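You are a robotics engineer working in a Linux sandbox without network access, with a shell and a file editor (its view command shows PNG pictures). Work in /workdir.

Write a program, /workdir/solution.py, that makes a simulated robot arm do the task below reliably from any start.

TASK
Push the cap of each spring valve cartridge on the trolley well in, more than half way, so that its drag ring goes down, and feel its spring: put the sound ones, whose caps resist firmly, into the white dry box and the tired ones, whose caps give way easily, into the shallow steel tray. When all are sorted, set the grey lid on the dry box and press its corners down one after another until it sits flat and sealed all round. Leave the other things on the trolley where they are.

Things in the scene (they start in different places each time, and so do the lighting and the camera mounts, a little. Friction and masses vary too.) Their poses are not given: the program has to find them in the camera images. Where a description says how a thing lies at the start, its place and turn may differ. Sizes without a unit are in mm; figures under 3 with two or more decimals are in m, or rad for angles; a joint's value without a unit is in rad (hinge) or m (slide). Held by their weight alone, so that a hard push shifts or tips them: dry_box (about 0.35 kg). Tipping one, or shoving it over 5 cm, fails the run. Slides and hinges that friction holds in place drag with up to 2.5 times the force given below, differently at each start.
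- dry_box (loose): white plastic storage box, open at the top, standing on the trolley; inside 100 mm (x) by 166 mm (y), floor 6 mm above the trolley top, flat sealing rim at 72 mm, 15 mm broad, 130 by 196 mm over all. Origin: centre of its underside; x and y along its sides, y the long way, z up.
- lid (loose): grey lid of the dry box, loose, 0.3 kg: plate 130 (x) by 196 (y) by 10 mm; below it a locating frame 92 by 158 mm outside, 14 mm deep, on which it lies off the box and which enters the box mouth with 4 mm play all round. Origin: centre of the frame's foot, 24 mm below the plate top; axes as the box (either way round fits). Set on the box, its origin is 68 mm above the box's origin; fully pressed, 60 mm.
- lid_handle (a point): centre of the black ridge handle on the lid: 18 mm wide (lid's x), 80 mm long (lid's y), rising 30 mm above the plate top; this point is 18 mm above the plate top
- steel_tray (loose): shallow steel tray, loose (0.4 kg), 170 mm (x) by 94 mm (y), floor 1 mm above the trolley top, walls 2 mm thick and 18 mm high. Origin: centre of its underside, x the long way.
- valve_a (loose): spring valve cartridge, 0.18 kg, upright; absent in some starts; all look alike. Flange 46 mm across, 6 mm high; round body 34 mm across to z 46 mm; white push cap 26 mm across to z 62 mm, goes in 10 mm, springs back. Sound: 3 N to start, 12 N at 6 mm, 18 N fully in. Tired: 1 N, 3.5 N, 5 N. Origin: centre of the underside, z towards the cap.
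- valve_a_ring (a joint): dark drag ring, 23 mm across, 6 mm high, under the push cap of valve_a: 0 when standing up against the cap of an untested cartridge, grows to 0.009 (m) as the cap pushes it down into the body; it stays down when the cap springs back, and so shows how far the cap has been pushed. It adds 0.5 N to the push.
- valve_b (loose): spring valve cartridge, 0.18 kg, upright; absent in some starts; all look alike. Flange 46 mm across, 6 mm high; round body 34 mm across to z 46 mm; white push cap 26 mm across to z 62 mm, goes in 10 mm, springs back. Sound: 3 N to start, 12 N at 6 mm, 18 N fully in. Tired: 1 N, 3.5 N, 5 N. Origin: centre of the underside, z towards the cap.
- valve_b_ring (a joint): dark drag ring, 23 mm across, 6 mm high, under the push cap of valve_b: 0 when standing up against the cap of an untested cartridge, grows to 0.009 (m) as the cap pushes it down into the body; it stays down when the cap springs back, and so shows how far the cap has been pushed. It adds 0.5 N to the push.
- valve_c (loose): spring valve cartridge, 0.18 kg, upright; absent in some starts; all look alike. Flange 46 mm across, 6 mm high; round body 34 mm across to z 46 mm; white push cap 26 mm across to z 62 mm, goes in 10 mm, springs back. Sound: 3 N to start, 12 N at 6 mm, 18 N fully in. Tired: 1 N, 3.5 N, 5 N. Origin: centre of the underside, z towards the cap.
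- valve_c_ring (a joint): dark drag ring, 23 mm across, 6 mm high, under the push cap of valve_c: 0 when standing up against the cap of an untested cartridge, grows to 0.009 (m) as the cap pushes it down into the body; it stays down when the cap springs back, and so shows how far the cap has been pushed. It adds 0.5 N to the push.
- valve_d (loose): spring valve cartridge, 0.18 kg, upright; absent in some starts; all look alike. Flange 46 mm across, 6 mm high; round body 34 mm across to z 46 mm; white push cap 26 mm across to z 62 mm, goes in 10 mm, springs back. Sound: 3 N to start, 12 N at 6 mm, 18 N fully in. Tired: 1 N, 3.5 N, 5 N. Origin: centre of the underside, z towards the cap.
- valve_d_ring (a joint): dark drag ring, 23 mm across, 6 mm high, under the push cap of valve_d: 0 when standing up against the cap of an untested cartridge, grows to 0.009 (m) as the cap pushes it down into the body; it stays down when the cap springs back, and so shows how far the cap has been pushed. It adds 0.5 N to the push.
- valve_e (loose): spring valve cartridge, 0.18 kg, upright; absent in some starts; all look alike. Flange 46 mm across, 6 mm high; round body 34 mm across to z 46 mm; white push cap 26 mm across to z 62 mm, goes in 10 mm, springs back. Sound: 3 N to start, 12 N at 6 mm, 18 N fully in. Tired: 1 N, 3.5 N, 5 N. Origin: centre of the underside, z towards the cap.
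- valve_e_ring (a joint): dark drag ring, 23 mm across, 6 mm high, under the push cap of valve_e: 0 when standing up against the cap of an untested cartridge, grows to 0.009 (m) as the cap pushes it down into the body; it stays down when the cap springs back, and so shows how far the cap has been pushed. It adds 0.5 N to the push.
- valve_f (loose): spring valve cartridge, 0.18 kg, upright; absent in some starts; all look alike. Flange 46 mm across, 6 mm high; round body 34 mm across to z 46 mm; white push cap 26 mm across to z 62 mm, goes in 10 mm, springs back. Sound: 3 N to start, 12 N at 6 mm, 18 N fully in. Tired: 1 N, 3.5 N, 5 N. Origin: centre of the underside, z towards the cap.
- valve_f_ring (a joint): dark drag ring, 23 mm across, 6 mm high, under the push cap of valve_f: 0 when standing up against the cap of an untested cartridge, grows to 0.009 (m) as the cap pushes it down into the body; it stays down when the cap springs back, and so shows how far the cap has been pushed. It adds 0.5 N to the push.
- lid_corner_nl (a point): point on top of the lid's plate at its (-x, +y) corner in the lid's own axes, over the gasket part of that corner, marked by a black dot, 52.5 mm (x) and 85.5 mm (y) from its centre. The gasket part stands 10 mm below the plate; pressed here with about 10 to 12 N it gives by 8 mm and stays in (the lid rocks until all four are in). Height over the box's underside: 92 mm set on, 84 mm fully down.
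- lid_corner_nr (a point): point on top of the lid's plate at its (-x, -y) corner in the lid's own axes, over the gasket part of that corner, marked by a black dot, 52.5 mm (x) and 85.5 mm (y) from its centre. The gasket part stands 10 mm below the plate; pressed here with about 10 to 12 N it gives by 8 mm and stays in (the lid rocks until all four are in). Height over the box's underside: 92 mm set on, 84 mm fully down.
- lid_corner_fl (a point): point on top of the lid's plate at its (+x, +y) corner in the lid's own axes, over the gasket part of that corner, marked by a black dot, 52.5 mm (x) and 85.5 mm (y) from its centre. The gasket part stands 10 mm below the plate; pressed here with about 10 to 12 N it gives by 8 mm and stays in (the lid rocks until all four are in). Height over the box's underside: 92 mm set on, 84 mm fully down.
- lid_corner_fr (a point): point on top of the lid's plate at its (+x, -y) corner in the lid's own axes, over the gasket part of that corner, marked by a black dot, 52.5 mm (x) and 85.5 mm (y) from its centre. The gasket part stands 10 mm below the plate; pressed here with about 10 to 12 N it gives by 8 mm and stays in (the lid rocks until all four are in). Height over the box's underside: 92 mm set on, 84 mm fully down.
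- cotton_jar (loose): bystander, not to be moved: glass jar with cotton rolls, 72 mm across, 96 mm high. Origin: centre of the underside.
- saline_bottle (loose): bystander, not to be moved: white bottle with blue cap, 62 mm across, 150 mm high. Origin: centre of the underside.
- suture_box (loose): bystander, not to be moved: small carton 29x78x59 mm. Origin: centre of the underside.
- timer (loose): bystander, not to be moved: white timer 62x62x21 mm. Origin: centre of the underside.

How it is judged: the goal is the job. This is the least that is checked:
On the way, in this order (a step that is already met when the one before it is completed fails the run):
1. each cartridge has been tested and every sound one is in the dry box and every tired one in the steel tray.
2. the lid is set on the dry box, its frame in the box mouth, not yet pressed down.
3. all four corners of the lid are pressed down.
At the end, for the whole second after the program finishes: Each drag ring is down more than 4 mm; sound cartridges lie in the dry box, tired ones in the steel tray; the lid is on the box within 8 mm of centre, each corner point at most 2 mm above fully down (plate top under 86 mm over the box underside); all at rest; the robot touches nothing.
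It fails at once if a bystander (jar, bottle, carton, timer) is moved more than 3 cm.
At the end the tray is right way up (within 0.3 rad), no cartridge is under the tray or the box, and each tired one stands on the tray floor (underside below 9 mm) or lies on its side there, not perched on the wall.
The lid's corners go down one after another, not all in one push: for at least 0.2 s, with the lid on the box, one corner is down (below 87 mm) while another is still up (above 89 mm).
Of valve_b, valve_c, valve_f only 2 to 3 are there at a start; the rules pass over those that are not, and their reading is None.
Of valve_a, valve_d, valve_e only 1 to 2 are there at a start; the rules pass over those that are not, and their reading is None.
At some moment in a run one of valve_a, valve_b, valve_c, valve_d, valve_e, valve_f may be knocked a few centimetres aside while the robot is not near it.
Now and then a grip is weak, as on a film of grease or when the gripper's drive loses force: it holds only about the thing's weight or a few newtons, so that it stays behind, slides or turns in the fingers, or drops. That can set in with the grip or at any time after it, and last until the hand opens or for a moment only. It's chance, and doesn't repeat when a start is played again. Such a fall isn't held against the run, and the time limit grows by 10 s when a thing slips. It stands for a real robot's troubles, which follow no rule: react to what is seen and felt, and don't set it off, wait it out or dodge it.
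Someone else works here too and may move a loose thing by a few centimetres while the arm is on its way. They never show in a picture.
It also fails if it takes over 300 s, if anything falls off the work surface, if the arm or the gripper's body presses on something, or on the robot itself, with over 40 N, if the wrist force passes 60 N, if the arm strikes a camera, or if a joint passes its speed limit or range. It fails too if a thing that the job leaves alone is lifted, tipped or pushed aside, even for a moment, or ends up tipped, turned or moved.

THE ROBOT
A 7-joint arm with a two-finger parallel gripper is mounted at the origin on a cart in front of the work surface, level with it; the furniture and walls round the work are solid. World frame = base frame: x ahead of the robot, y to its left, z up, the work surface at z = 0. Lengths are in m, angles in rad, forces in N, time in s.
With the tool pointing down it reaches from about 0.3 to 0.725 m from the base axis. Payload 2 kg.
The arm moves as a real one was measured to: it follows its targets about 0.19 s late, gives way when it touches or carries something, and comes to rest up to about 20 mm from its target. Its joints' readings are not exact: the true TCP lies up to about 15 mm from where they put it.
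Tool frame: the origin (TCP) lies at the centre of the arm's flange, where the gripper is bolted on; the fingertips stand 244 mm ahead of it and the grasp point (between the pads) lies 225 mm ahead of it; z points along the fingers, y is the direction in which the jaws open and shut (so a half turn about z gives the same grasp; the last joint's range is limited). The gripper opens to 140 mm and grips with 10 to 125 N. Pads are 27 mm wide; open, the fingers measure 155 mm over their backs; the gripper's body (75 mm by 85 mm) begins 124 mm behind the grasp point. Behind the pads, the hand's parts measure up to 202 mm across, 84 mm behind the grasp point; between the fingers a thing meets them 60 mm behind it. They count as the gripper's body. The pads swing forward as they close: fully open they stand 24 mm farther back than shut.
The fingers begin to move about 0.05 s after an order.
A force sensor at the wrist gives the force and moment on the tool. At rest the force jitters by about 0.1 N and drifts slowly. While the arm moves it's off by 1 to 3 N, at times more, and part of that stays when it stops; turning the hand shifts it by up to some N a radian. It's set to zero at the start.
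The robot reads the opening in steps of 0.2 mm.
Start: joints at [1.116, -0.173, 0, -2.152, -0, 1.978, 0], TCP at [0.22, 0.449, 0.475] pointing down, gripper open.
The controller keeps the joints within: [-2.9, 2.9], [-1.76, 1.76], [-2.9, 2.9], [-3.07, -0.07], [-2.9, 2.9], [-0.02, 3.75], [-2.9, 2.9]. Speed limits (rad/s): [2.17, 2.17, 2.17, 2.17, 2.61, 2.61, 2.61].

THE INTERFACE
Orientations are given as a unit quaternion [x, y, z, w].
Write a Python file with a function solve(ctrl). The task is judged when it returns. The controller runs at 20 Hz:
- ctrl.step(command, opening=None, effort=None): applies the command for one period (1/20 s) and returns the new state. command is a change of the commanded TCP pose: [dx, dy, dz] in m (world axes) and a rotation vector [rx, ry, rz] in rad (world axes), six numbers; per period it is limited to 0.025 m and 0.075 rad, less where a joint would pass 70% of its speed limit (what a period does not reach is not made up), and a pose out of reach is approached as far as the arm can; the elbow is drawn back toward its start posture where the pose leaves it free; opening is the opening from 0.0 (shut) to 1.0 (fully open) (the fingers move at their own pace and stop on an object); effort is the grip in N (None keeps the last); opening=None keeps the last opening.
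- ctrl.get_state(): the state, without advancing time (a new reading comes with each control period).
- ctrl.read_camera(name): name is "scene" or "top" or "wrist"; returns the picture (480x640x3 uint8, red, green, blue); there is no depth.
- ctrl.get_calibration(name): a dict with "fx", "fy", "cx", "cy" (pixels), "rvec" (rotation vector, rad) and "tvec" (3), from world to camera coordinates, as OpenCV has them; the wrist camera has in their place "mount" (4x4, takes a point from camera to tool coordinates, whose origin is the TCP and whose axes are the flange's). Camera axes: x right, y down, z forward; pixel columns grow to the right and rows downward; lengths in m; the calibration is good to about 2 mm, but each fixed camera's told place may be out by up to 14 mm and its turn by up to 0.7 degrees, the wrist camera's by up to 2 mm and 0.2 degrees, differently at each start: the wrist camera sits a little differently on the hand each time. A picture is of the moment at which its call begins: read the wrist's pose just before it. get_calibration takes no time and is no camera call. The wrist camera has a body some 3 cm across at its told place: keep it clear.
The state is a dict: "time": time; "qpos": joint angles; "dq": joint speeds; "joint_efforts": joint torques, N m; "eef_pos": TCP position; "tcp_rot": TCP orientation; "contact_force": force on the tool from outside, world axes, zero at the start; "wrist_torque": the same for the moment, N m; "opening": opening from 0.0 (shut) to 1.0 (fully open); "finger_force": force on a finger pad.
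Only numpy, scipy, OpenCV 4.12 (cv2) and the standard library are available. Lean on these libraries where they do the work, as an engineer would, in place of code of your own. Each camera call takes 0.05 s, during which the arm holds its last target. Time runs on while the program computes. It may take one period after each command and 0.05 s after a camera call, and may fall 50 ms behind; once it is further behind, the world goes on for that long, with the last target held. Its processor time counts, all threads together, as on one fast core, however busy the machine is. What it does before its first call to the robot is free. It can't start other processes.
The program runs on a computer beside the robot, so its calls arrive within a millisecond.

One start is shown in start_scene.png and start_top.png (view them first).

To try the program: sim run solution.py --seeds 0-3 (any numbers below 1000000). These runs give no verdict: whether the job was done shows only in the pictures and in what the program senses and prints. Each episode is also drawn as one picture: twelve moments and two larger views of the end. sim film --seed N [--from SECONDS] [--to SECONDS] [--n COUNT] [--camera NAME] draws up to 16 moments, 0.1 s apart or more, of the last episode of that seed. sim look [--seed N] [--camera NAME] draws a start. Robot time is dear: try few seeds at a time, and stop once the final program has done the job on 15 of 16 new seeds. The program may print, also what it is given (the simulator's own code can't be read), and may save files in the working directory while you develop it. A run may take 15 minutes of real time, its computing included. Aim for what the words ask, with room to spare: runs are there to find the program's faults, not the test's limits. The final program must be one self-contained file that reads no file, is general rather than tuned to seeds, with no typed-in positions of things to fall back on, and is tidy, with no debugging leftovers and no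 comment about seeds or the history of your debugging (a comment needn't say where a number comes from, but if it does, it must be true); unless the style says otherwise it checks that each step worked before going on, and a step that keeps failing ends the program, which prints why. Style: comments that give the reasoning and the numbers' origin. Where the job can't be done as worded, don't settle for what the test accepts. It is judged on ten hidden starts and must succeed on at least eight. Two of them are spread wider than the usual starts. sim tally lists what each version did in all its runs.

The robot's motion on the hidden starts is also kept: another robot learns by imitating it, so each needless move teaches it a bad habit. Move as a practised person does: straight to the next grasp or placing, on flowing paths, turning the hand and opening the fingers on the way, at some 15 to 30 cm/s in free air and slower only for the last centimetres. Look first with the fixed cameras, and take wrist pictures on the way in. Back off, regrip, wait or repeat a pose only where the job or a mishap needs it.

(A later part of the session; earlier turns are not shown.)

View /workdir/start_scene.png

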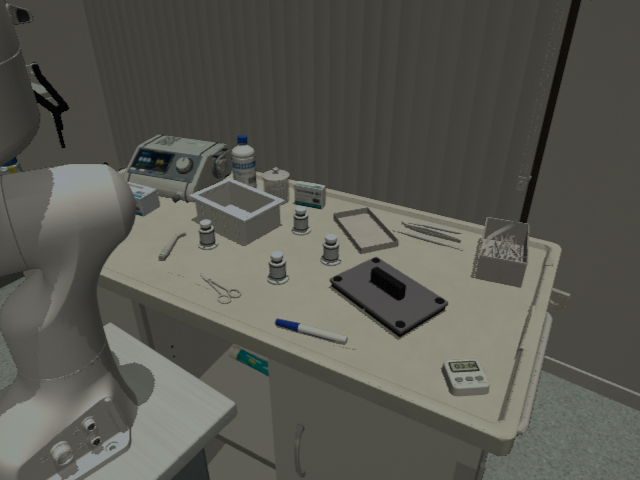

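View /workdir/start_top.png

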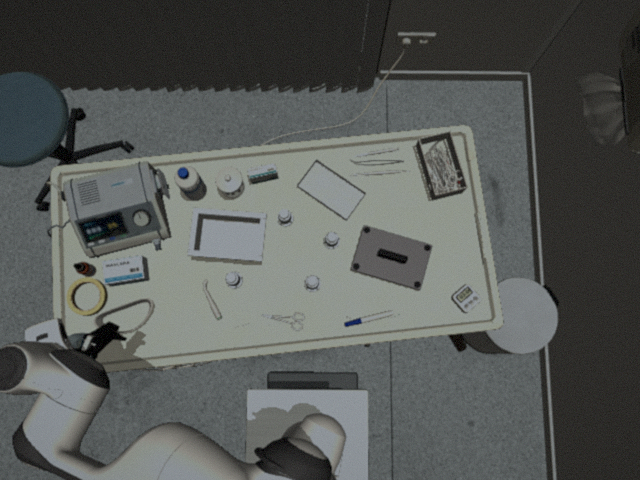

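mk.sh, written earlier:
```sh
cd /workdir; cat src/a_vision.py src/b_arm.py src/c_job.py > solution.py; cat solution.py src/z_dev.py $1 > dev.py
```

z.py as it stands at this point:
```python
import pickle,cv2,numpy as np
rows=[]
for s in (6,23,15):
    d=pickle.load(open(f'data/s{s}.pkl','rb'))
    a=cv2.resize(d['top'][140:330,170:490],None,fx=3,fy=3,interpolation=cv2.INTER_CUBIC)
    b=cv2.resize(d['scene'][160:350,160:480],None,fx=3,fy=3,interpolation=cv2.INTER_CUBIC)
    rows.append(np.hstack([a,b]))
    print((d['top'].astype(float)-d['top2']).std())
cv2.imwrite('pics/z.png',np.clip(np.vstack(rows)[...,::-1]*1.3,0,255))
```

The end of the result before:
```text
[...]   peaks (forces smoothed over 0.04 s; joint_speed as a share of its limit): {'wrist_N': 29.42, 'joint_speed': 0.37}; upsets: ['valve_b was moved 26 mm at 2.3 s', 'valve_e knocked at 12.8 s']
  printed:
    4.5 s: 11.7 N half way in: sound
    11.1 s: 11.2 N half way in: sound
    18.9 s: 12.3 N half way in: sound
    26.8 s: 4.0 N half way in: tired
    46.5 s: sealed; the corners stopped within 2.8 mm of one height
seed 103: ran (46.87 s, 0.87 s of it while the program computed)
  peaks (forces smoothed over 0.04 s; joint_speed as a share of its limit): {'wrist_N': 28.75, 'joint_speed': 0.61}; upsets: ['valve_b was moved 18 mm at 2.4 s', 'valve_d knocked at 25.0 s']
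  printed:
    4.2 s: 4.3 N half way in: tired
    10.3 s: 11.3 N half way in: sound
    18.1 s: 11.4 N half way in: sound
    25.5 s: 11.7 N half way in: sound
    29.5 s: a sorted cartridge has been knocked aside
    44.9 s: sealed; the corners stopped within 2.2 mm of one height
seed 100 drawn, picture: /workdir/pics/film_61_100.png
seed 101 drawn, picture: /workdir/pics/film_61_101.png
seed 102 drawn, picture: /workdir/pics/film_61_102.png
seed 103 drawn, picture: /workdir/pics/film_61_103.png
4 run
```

```bash
cd /workdir; cat src/probe.py; cat > ends.py <<'E'
import cv2,numpy as np,sys,glob
ims=[]
for s in sys.argv[2:]:
    im=cv2.imread(f'pics/film_{sys.argv[1]}_{s}.png');a=np.hstack([cv2.resize(im[450:675,900:],(600,450)),im[675:,600:]]);cv2.putText(a,s,(10,60),0,1,(0,0,255),2);ims.append(a)
cv2.imwrite('pics/z.png',np.vstack([np.hstack(ims[i:i+2]) for i in range(0,len(ims),2)]))
E
python3 ends.py 61 100 101 102 103; sh mk.sh src/probe.py; sim run dev.py --seeds 102 | tee /tmp/o; T=$(grep -o 'tag .*' /tmp/o | cut -c5-); grep -E 'push|probe' data/n_$T.txt | tail -9 | cut -c1-600
```

View /workdir/pics/z.png

```text
def AFTER(j):
    note('probe'); out=[]; top=j.box_level+.084
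    for c in CORNERS:
        p=j.lid.to_world(np.r_[c,24]*MM); j.move(np.r_[j.arm.ref[:2],top+.05,j.arm.ref[3]]); j.move(np.r_[p[:2],top+.05,j.arm.ref[3]]); j.move(np.r_[p[:2],top+.012,j.arm.ref[3]]); j.pause(.4)
        j.arm.start_feeling()
        while j.arm.felt[2]<2.5: j.tick(lambda:np.array([0,0,-.012,0]))
        z=j.arm.tip[2]
        while j.arm.felt[2]<25: j.tick(lambda:np.array([0,0,-.06,0]))
        out.append((z-top,j.arm.tip[2]-top)); j.ease_off(top+.02,top)
    print('probe touch / at 25N',(np.array(out).T*1e3))
seed 102: ran (67.63 s, 0.88 s of it while the program computed)
  peaks (forces smoothed over 0.04 s; joint_speed as a share of its limit): {'wrist_N': 29.11, 'joint_speed': 0.37}; upsets: ['valve_b was moved 26 mm at 2.3 s', 'valve_e knocked at 12.9 s']
  printed:
    4.5 s: 11.5 N half way in: sound
    11.1 s: 11.2 N half way in: sound
    18.9 s: 12.5 N half way in: sound
    26.7 s: 4.0 N half way in: tired
    46.4 s: sealed; the corners stopped within 2.6 mm of one height
    probe touch / at 25N [[-0.2  0.8  2.   1.1]
     [-0.9 -0.   1.   0.2]]
    tag 32b8c
seed 102 drawn, picture: /workdir/pics/film_62_102.png
1 run
3.92 push [ 460.4   33.5   63.5 1511.1] 101.0/0.0 91.9/0.1 87.6/-0.6 83.6/-0.3 79.7/-0.6 76.2/-0.5 72.9/-0.5 69.9/-0.4 67.2/4.0 65.5/7.1 64.6/8.9 63.9/9.8 63.3/10.8 62.5/12.2 61.3/13.9 59.9/15.9 58.4/31.6 lat [-5.  -0.6 31.6]
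10.57 push [ 464.9  -49.9   67.2 1511.1] 86.4/0.0 84.7/0.1 83.9/0.5 82.6/0.3 80.4/0.5 77.4/0.5 74.0/-0.5 70.3/-0.4 67.0/5.3 64.9/8.3 63.9/10.1 63.5/10.8 63.2/11.5 62.5/12.4 61.4/14.1 59.9/16.6 58.7/34.5 lat [-7.1 -0.3 34.5]
18.32 push [ 544.4 -140.6   69.8 1511.1] 88.1/0.0 86.6/0.1 85.4/0.1 84.1/0.3 82.6/0.3 80.6/1.1 78.2/0.3 75.4/0.5 72.2/0.6 69.0/4.6 67.1/7.7 66.5/9.0 66.3/9.5 66.0/10.3 65.3/11.7 64.1/13.0 62.6/14.9 61.1/17.0 59.9/31.9 lat [-5.3  1.  31.9]
26.18 push [ 432.7 -164.2   70.4 1511.1] 86.5/0.0 84.7/-0.5 83.4/0.1 82.3/0.5 81.0/0.5 79.6/0.3 77.8/0.3 75.7/0.2 73.4/0.6 70.7/0.3 67.8/2.0 65.1/3.4 62.9/4.1 60.9/5.2 59.0/17.6 59.2/11.1 lat [-3.   0.3 11.1]
39.23 push [ 485.   304.2   99.1 1492.2] 137.1/0.0 132.9/-0.8 128.4/-0.7 123.9/-0.9 119.4/-1.2 115.4/-1.2 111.8/-1.0 108.5/-0.8 105.5/-0.7 102.6/-0.9 99.9/0.0 99.0/6.9 98.9/8.3 98.9/10.0 98.7/11.2 98.5/11.5 98.0/12.4 97.1/13.5 95.8/14.5 94.2/15.7 93.0/25.0 93.0/25.8 lat [-3.9 -1.7 25.8]
41.48 push [ 576.7  297.    99.1 1492.2] 115.4/0.0 113.9/-1.0 113.4/-0.8 113.0/0.0 112.1/-0.5 111.1/0.2 109.7/-0.1 107.6/0.0 105.1/0.3 102.2/-0.3 99.7/7.3 99.1/6.8 99.0/7.4 98.7/7.8 98.1/8.6 96.9/9.6 95.1/10.2 93.1/29.9 93.1/21.0 lat [-4.3 -1.7 21. ]
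43.92 push [ 564.4  139.5   99.1 1492.2] 121.8/0.0 121.3/0.3 120.3/0.8 118.8/0.3 116.8/0.8 114.3/0.8 111.5/0.8 108.4/0.8 105.0/0.2 101.6/0.6 99.1/8.5 98.6/7.9 98.4/8.6 98.2/9.5 97.7/10.4 96.7/11.3 95.2/12.5 93.2/13.5 92.6/19.6 92.5/22.4 lat [-2.6 -1.  22.4]
46.12 push [ 472.7  146.7   99.1 1492.2] 119.8/0.0 119.4/-0.4 118.8/0.2 117.7/0.2 115.9/0.4 113.6/0.2 110.9/-0.5 107.9/-0.2 104.7/0.3 101.4/-0.2 98.3/5.9 96.9/6.9 96.3/7.0 95.6/7.5 94.6/8.4 93.0/8.9 90.8/9.9 90.5/21.4 90.5/20.9 lat [-4.2 -1.4 20.9]
47.08 probe
```

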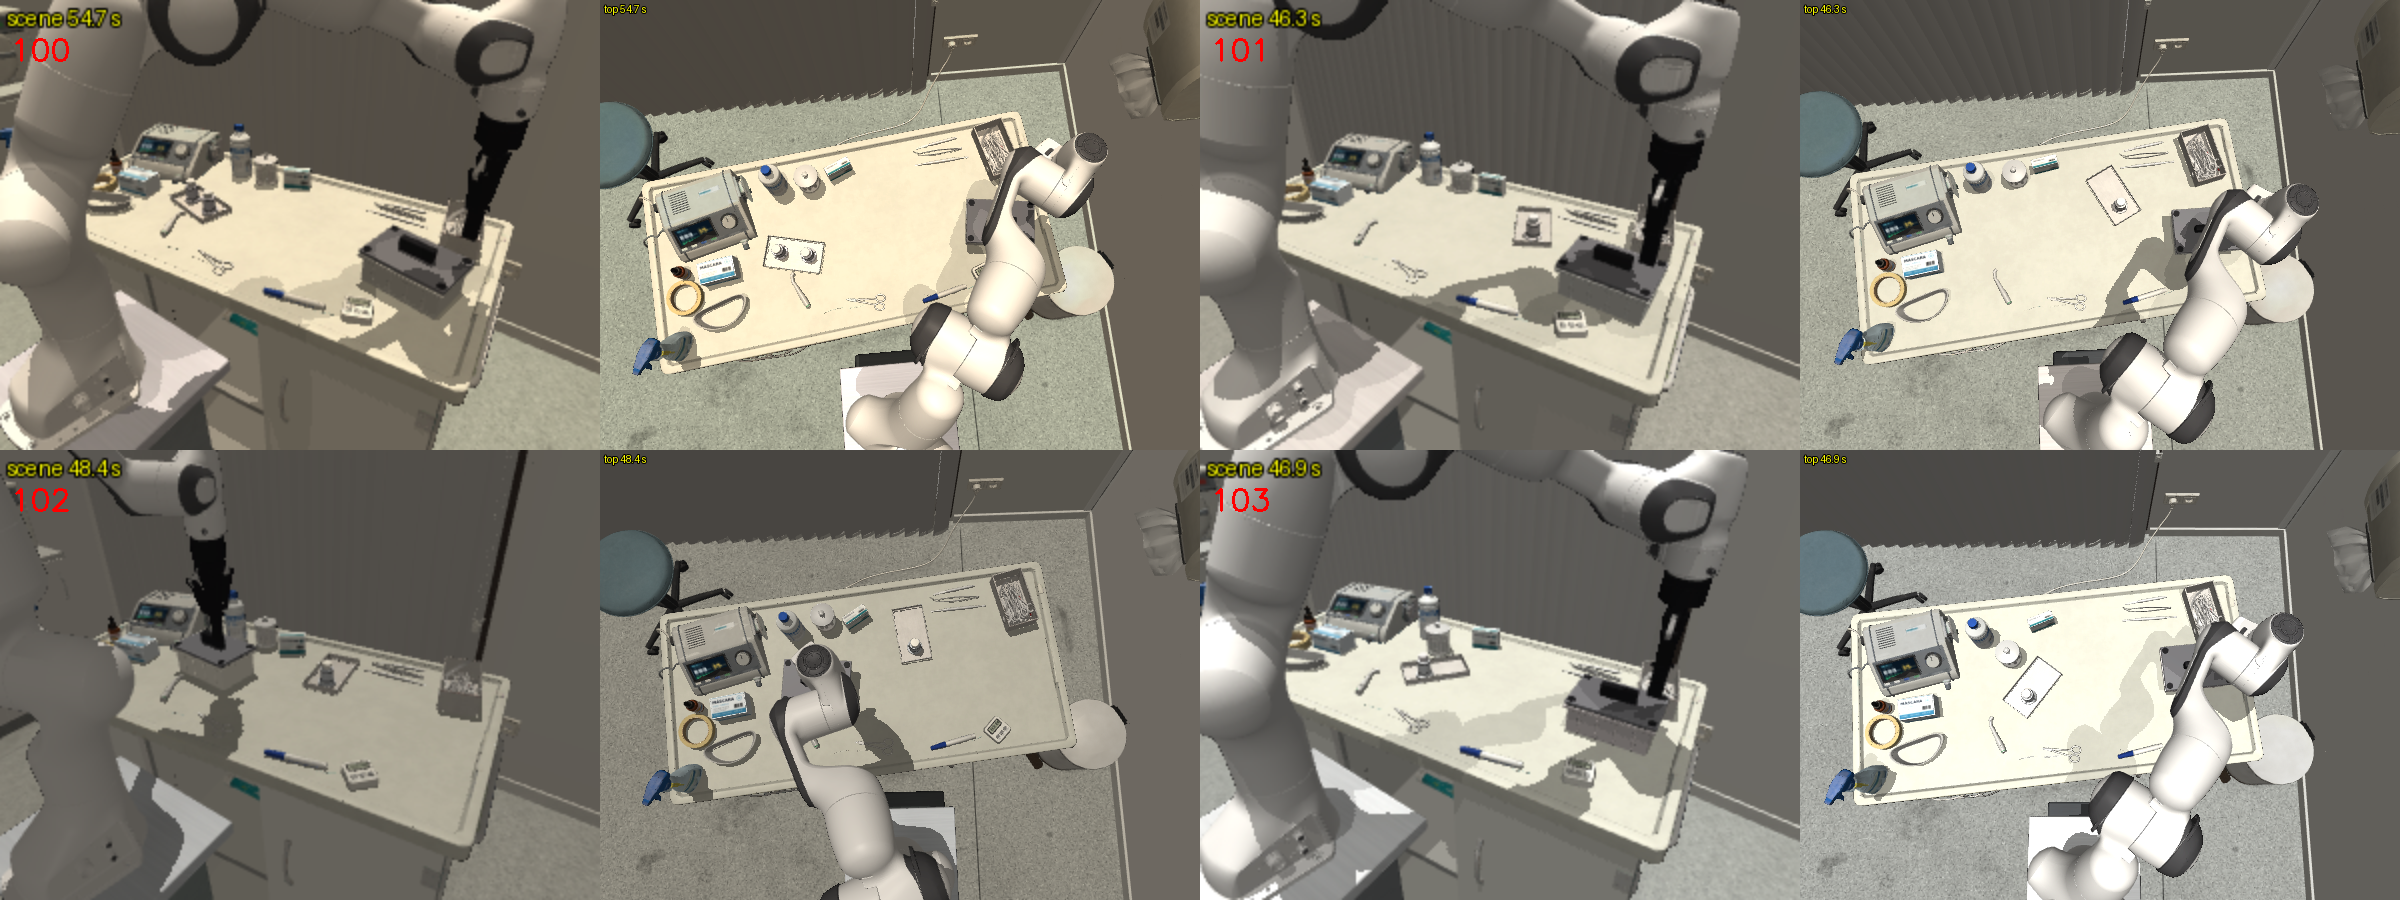

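```bash
cd /workdir; sim run solution.py --seeds 104-109 | tee /tmp/o | grep -v drawn; python3 ends.py $(grep -o 'film_[0-9]*' /tmp/o | head -1 | cut -c6-) 104 105 106 107 108 109
```

View /workdir/pics/z.png

```text
seed 104: ran (46.68 s, 0.48 s of it while the program computed)
  peaks (forces smoothed over 0.04 s; joint_speed as a share of its limit): {'wrist_N': 29.46, 'joint_speed': 0.46}; upsets: ['valve_a knocked at 31.0 s']
  printed:
    4.0 s: 11.2 N half way in: sound
    10.8 s: 11.4 N half way in: sound
    17.5 s: 3.0 N half way in: tired
    24.1 s: 3.8 N half way in: tired
    44.7 s: sealed; the corners stopped within 1.0 mm of one height
    45.3 s: a sorted cartridge has been knocked aside
seed 105: ran (51.69 s, 0.94 s of it while the program computed)
  peaks (forces smoothed over 0.04 s; joint_speed as a share of its limit): {'wrist_N': 31.12, 'joint_speed': 0.39}; upsets: ['valve_b was moved 29 mm at 3.6 s', 'valve_c knocked at 31.1 s']
  printed:
    4.6 s: 11.0 N half way in: sound
    10.7 s: 3.7 N half way in: tired
    17.1 s: 3.3 N half way in: tired
    23.2 s: 11.1 N half way in: sound
    30.7 s: 11.1 N half way in: sound
    49.7 s: sealed; the corners stopped within 2.6 mm of one height
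seed 106: ran (40.56 s, 0.71 s of it while the program computed)
  peaks (forces smoothed over 0.04 s; joint_speed as a share of its limit): {'wrist_N': 29.42, 'joint_speed': 0.41}
  printed:
    4.2 s: 12.4 N half way in: sound
    12.1 s: 11.1 N half way in: sound
    19.9 s: 3.7 N half way in: tired
    38.6 s: sealed; the corners stopped within 1.9 mm of one height
seed 107: ran (55.53 s, 1.02 s of it while the program computed)
  peaks (forces smoothed over 0.04 s; joint_speed as a share of its limit): {'wrist_N': 29.1, 'joint_speed': 0.51}
  printed:
    4.6 s: 4.1 N half way in: tired
    11.0 s: 12.1 N half way in: sound
    18.4 s: 12.0 N half way in: sound
    25.5 s: 3.7 N half way in: tired
    32.0 s: 11.6 N half way in: sound
    53.6 s: sealed; the corners stopped within 1.9 mm of one height
seed 108: ran (49.97 s, 0.67 s of it while the program computed)
  peaks (forces smoothed over 0.04 s; joint_speed as a share of its limit): {'wrist_N': 27.8, 'joint_speed': 0.38}; upsets: ['valve_b was moved 27 mm at 1.9 s']
  printed:
    3.7 s: 4.2 N half way in: tired
    10.0 s: 11.4 N half way in: sound
    16.9 s: 11.3 N half way in: sound
    18.2 s: the grip is weak; gripping harder
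    18.4 s: the cartridge now hangs by its cap
    18.5 s: cartridge: it slipped from the fingers
    19.0 s: found it upright
    26.6 s: 11.6 N half way in: sound
    48.0 s: sealed; the corners stopped within 1.9 mm of one height
seed 109: ran (48.7 s, 0.85 s of it while the program computed)
  peaks (forces smoothed over 0.04 s; joint_speed as a share of its limit): {'wrist_N': 29.67, 'joint_speed': 0.45}
  printed:
    4.7 s: 11.7 N half way in: sound
    11.8 s: 3.7 N half way in: tired
    19.1 s: 4.0 N half way in: tired
    26.9 s: 11.2 N half way in: sound
    28.3 s: the grip is weak; gripping harder
    30.8 s: cartridge: it may not rest where it should
    31.3 s: found it upright, in its place
    46.8 s: sealed; the corners stopped within 2.2 mm of one height
6 run
```

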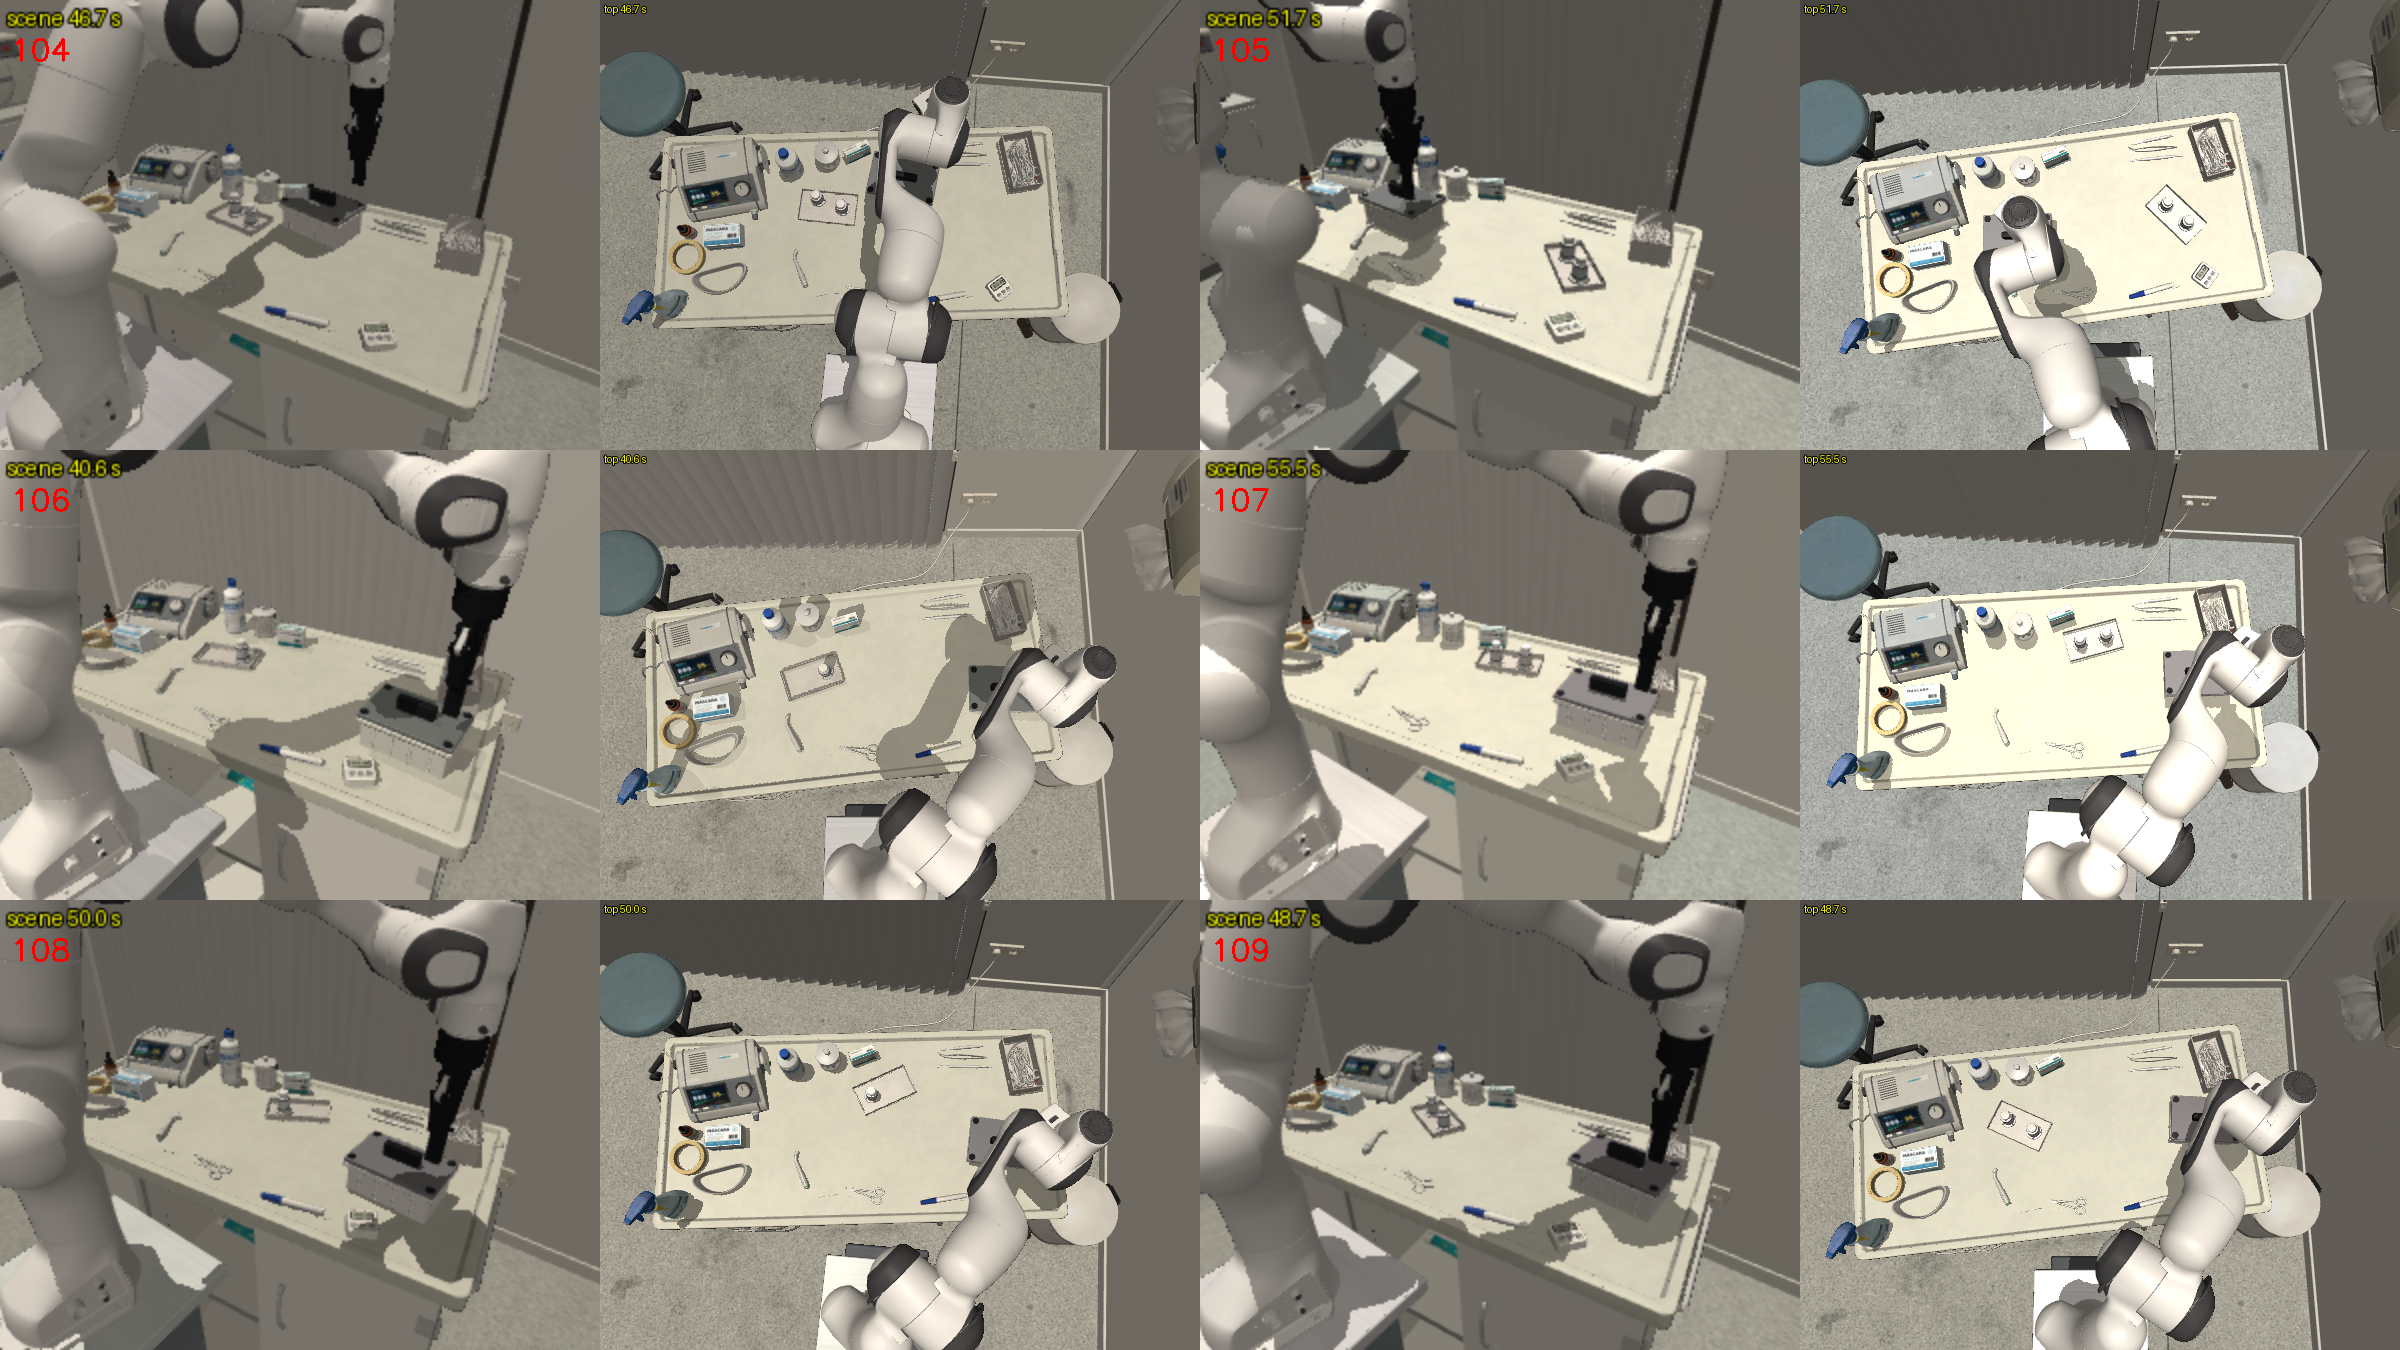

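```bash
cd /workdir; sim run solution.py --seeds 110-115 | tee /tmp/o | grep -v drawn; python3 ends.py $(grep -o 'film_[0-9]*' /tmp/o | head -1 | cut -c6-) 110 111 112 113 114 115; sim tally | tail -14
```

View /workdir/pics/z.png

```text
seed 110: ran (45.24 s, 0.99 s of it while the program computed)
  peaks (forces smoothed over 0.04 s; joint_speed as a share of its limit): {'wrist_N': 32.25, 'joint_speed': 0.7}
  printed:
    4.8 s: 12.2 N half way in: sound
    11.9 s: 11.2 N half way in: sound
    19.0 s: 4.6 N half way in: tired
    24.0 s: cartridge: it may not rest where it should
    24.6 s: found it upright, in its place
    29.1 s: 10.8 N half way in: sound
    29.8 s: cartridge: the fingers came down on something
    31.3 s: found it upright
    33.0 s: cartridge: the fingers came down on something
    34.4 s: found it upright
    36.1 s: cartridge: the fingers came down on something
    37.6 s: found it upright
    39.3 s: cartridge: the fingers came down on something
    40.7 s: found it upright
    42.4 s: cartridge: the fingers came down on something
    43.9 s: found it upright
    Stopped: a cartridge could not be sorted
seed 111: ran (1.75 s, 0.35 s of it while the program computed)
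  peaks (forces smoothed over 0.04 s; joint_speed as a share of its limit): {'wrist_N': 0.03, 'joint_speed': 0.0}
  printed:
    Stopped: the box is not to be seen
seed 112: ran (40.4 s, 0.95 s of it while the program computed)
  peaks (forces smoothed over 0.04 s; joint_speed as a share of its limit): {'wrist_N': 30.5, 'joint_speed': 0.48}
  printed:
    4.8 s: 11.7 N half way in: sound
    11.3 s: 3.2 N half way in: tired
    19.2 s: 10.9 N half way in: sound
    38.5 s: sealed; the corners stopped within 1.1 mm of one height
seed 113: ran (40.95 s, 0.95 s of it while the program computed)
  peaks (forces smoothed over 0.04 s; joint_speed as a share of its limit): {'wrist_N': 29.77, 'joint_speed': 0.35}
  printed:
    4.5 s: 11.3 N half way in: sound
    11.1 s: 11.6 N half way in: sound
    19.6 s: 3.1 N half way in: tired
    39.0 s: sealed; the corners stopped within 2.6 mm of one height
seed 114: ran (54.09 s, 0.94 s of it while the program computed)
  peaks (forces smoothed over 0.04 s; joint_speed as a share of its limit): {'wrist_N': 28.9, 'joint_speed': 0.61}; upsets: ['valve_b knocked at 9.5 s']
  printed:
    5.2 s: 3.9 N half way in: tired
    6.6 s: the grip is weak; gripping harder
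    9.2 s: cartridge: it may not rest where it should
    9.8 s: found it upright, in its place
    12.3 s: 11.1 N half way in: sound
    18.9 s: 11.3 N half way in: sound
    26.0 s: 11.5 N half way in: sound
    33.4 s: 3.5 N half way in: tired
    52.1 s: sealed; the corners stopped within 2.5 mm of one height
seed 115: ran (47.45 s, 0.65 s of it while the program computed)
  peaks (forces smoothed over 0.04 s; joint_speed as a share of its limit): {'wrist_N': 28.87, 'joint_speed': 0.42}; upsets: ['valve_a knocked at 36.5 s']
  printed:
    4.3 s: 11.7 N half way in: sound
    10.8 s: 3.8 N half way in: tired
    16.9 s: 11.1 N half way in: sound
    25.1 s: 3.6 N half way in: tired
    45.5 s: sealed; the corners stopped within 2.5 mm of one height
    46.1 s: a sorted cartridge has been knocked aside
6 run
versions 1-8: 33 runs
version 9, dev.py: 4 runs, on seeds 5-8; peak wrist force 31 N, highest fall 0 mm, largest shift of a thing to be left alone 0 mm
version 10, dev.py: 3 runs, on seeds 7-9; peak wrist force 34 N, highest fall 89 mm, largest shift of a thing to be left alone 0 mm
version 11, dev.py: 2 runs, on seeds 8-9; peak wrist force 29 N, highest fall 86 mm, largest shift of a thing to be left alone 0 mm
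version 12, dev.py: 2 runs, on seeds 8-9; peak wrist force 29 N, highest fall 82 mm, largest shift of a thing to be left alone 0 mm
version 13, dev.py: 2 runs, on seeds 8-9; peak wrist force 29 N, highest fall 72 mm, largest shift of a thing to be left alone 0 mm
version 14, dev.py: 4 runs, on seeds 10-13; peak wrist force 30 N, highest fall 1 mm, largest shift of a thing to be left alone 0 mm
version 15, dev.py: 4 runs, on seeds 13-16; peak wrist force 31 N, highest fall 7 mm, largest shift of a thing to be left alone 0 mm
version 16, dev.py: 1 runs, on seeds 14; peak wrist force 57 N, highest fall 12 mm, largest shift of a thing to be left alone 0 mm
version 17, dev.py: 1 runs, on seeds 10; peak wrist force 30 N, highest fall 22 mm, largest shift of a thing to be left alone 0 mm
version 18, dev.py: 1 runs, on seeds 10; peak wrist force 40 N, highest fall 3 mm, largest shift of a thing to be left alone 0 mm
version 19, solution.py as it stands: 16 runs, on seeds 100-115; peak wrist force 32 N, highest fall 2 mm, largest shift of a thing to be left alone 1 mm
version 20, dev.py: 1 runs, on seeds 102; peak wrist force 29 N, highest fall 0 mm, largest shift of a thing to be left alone 0 mm
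[ WARN:0@0.031] global loadsave.cpp:275 findDecoder imread_('pics/film_74_111.png'): can't open/read file: check file path/integrity
Traceback (most recent call last):
  File "/workdir/ends.py", line 4, in <module>
    im=cv2.imread(f'pics/film_{sys.argv[1]}_{s}.png');a=np.hstack([cv2.resize(im[450:675,900:],(600,450)),im[675:,600:]]);cv2.putText(a,s,(10,60),0,1,(0,0,255),2);ims.append(a)
                                                                              ~~^^^^^^^^^^^^^^
TypeError: 'NoneType' object is not subscriptable
```

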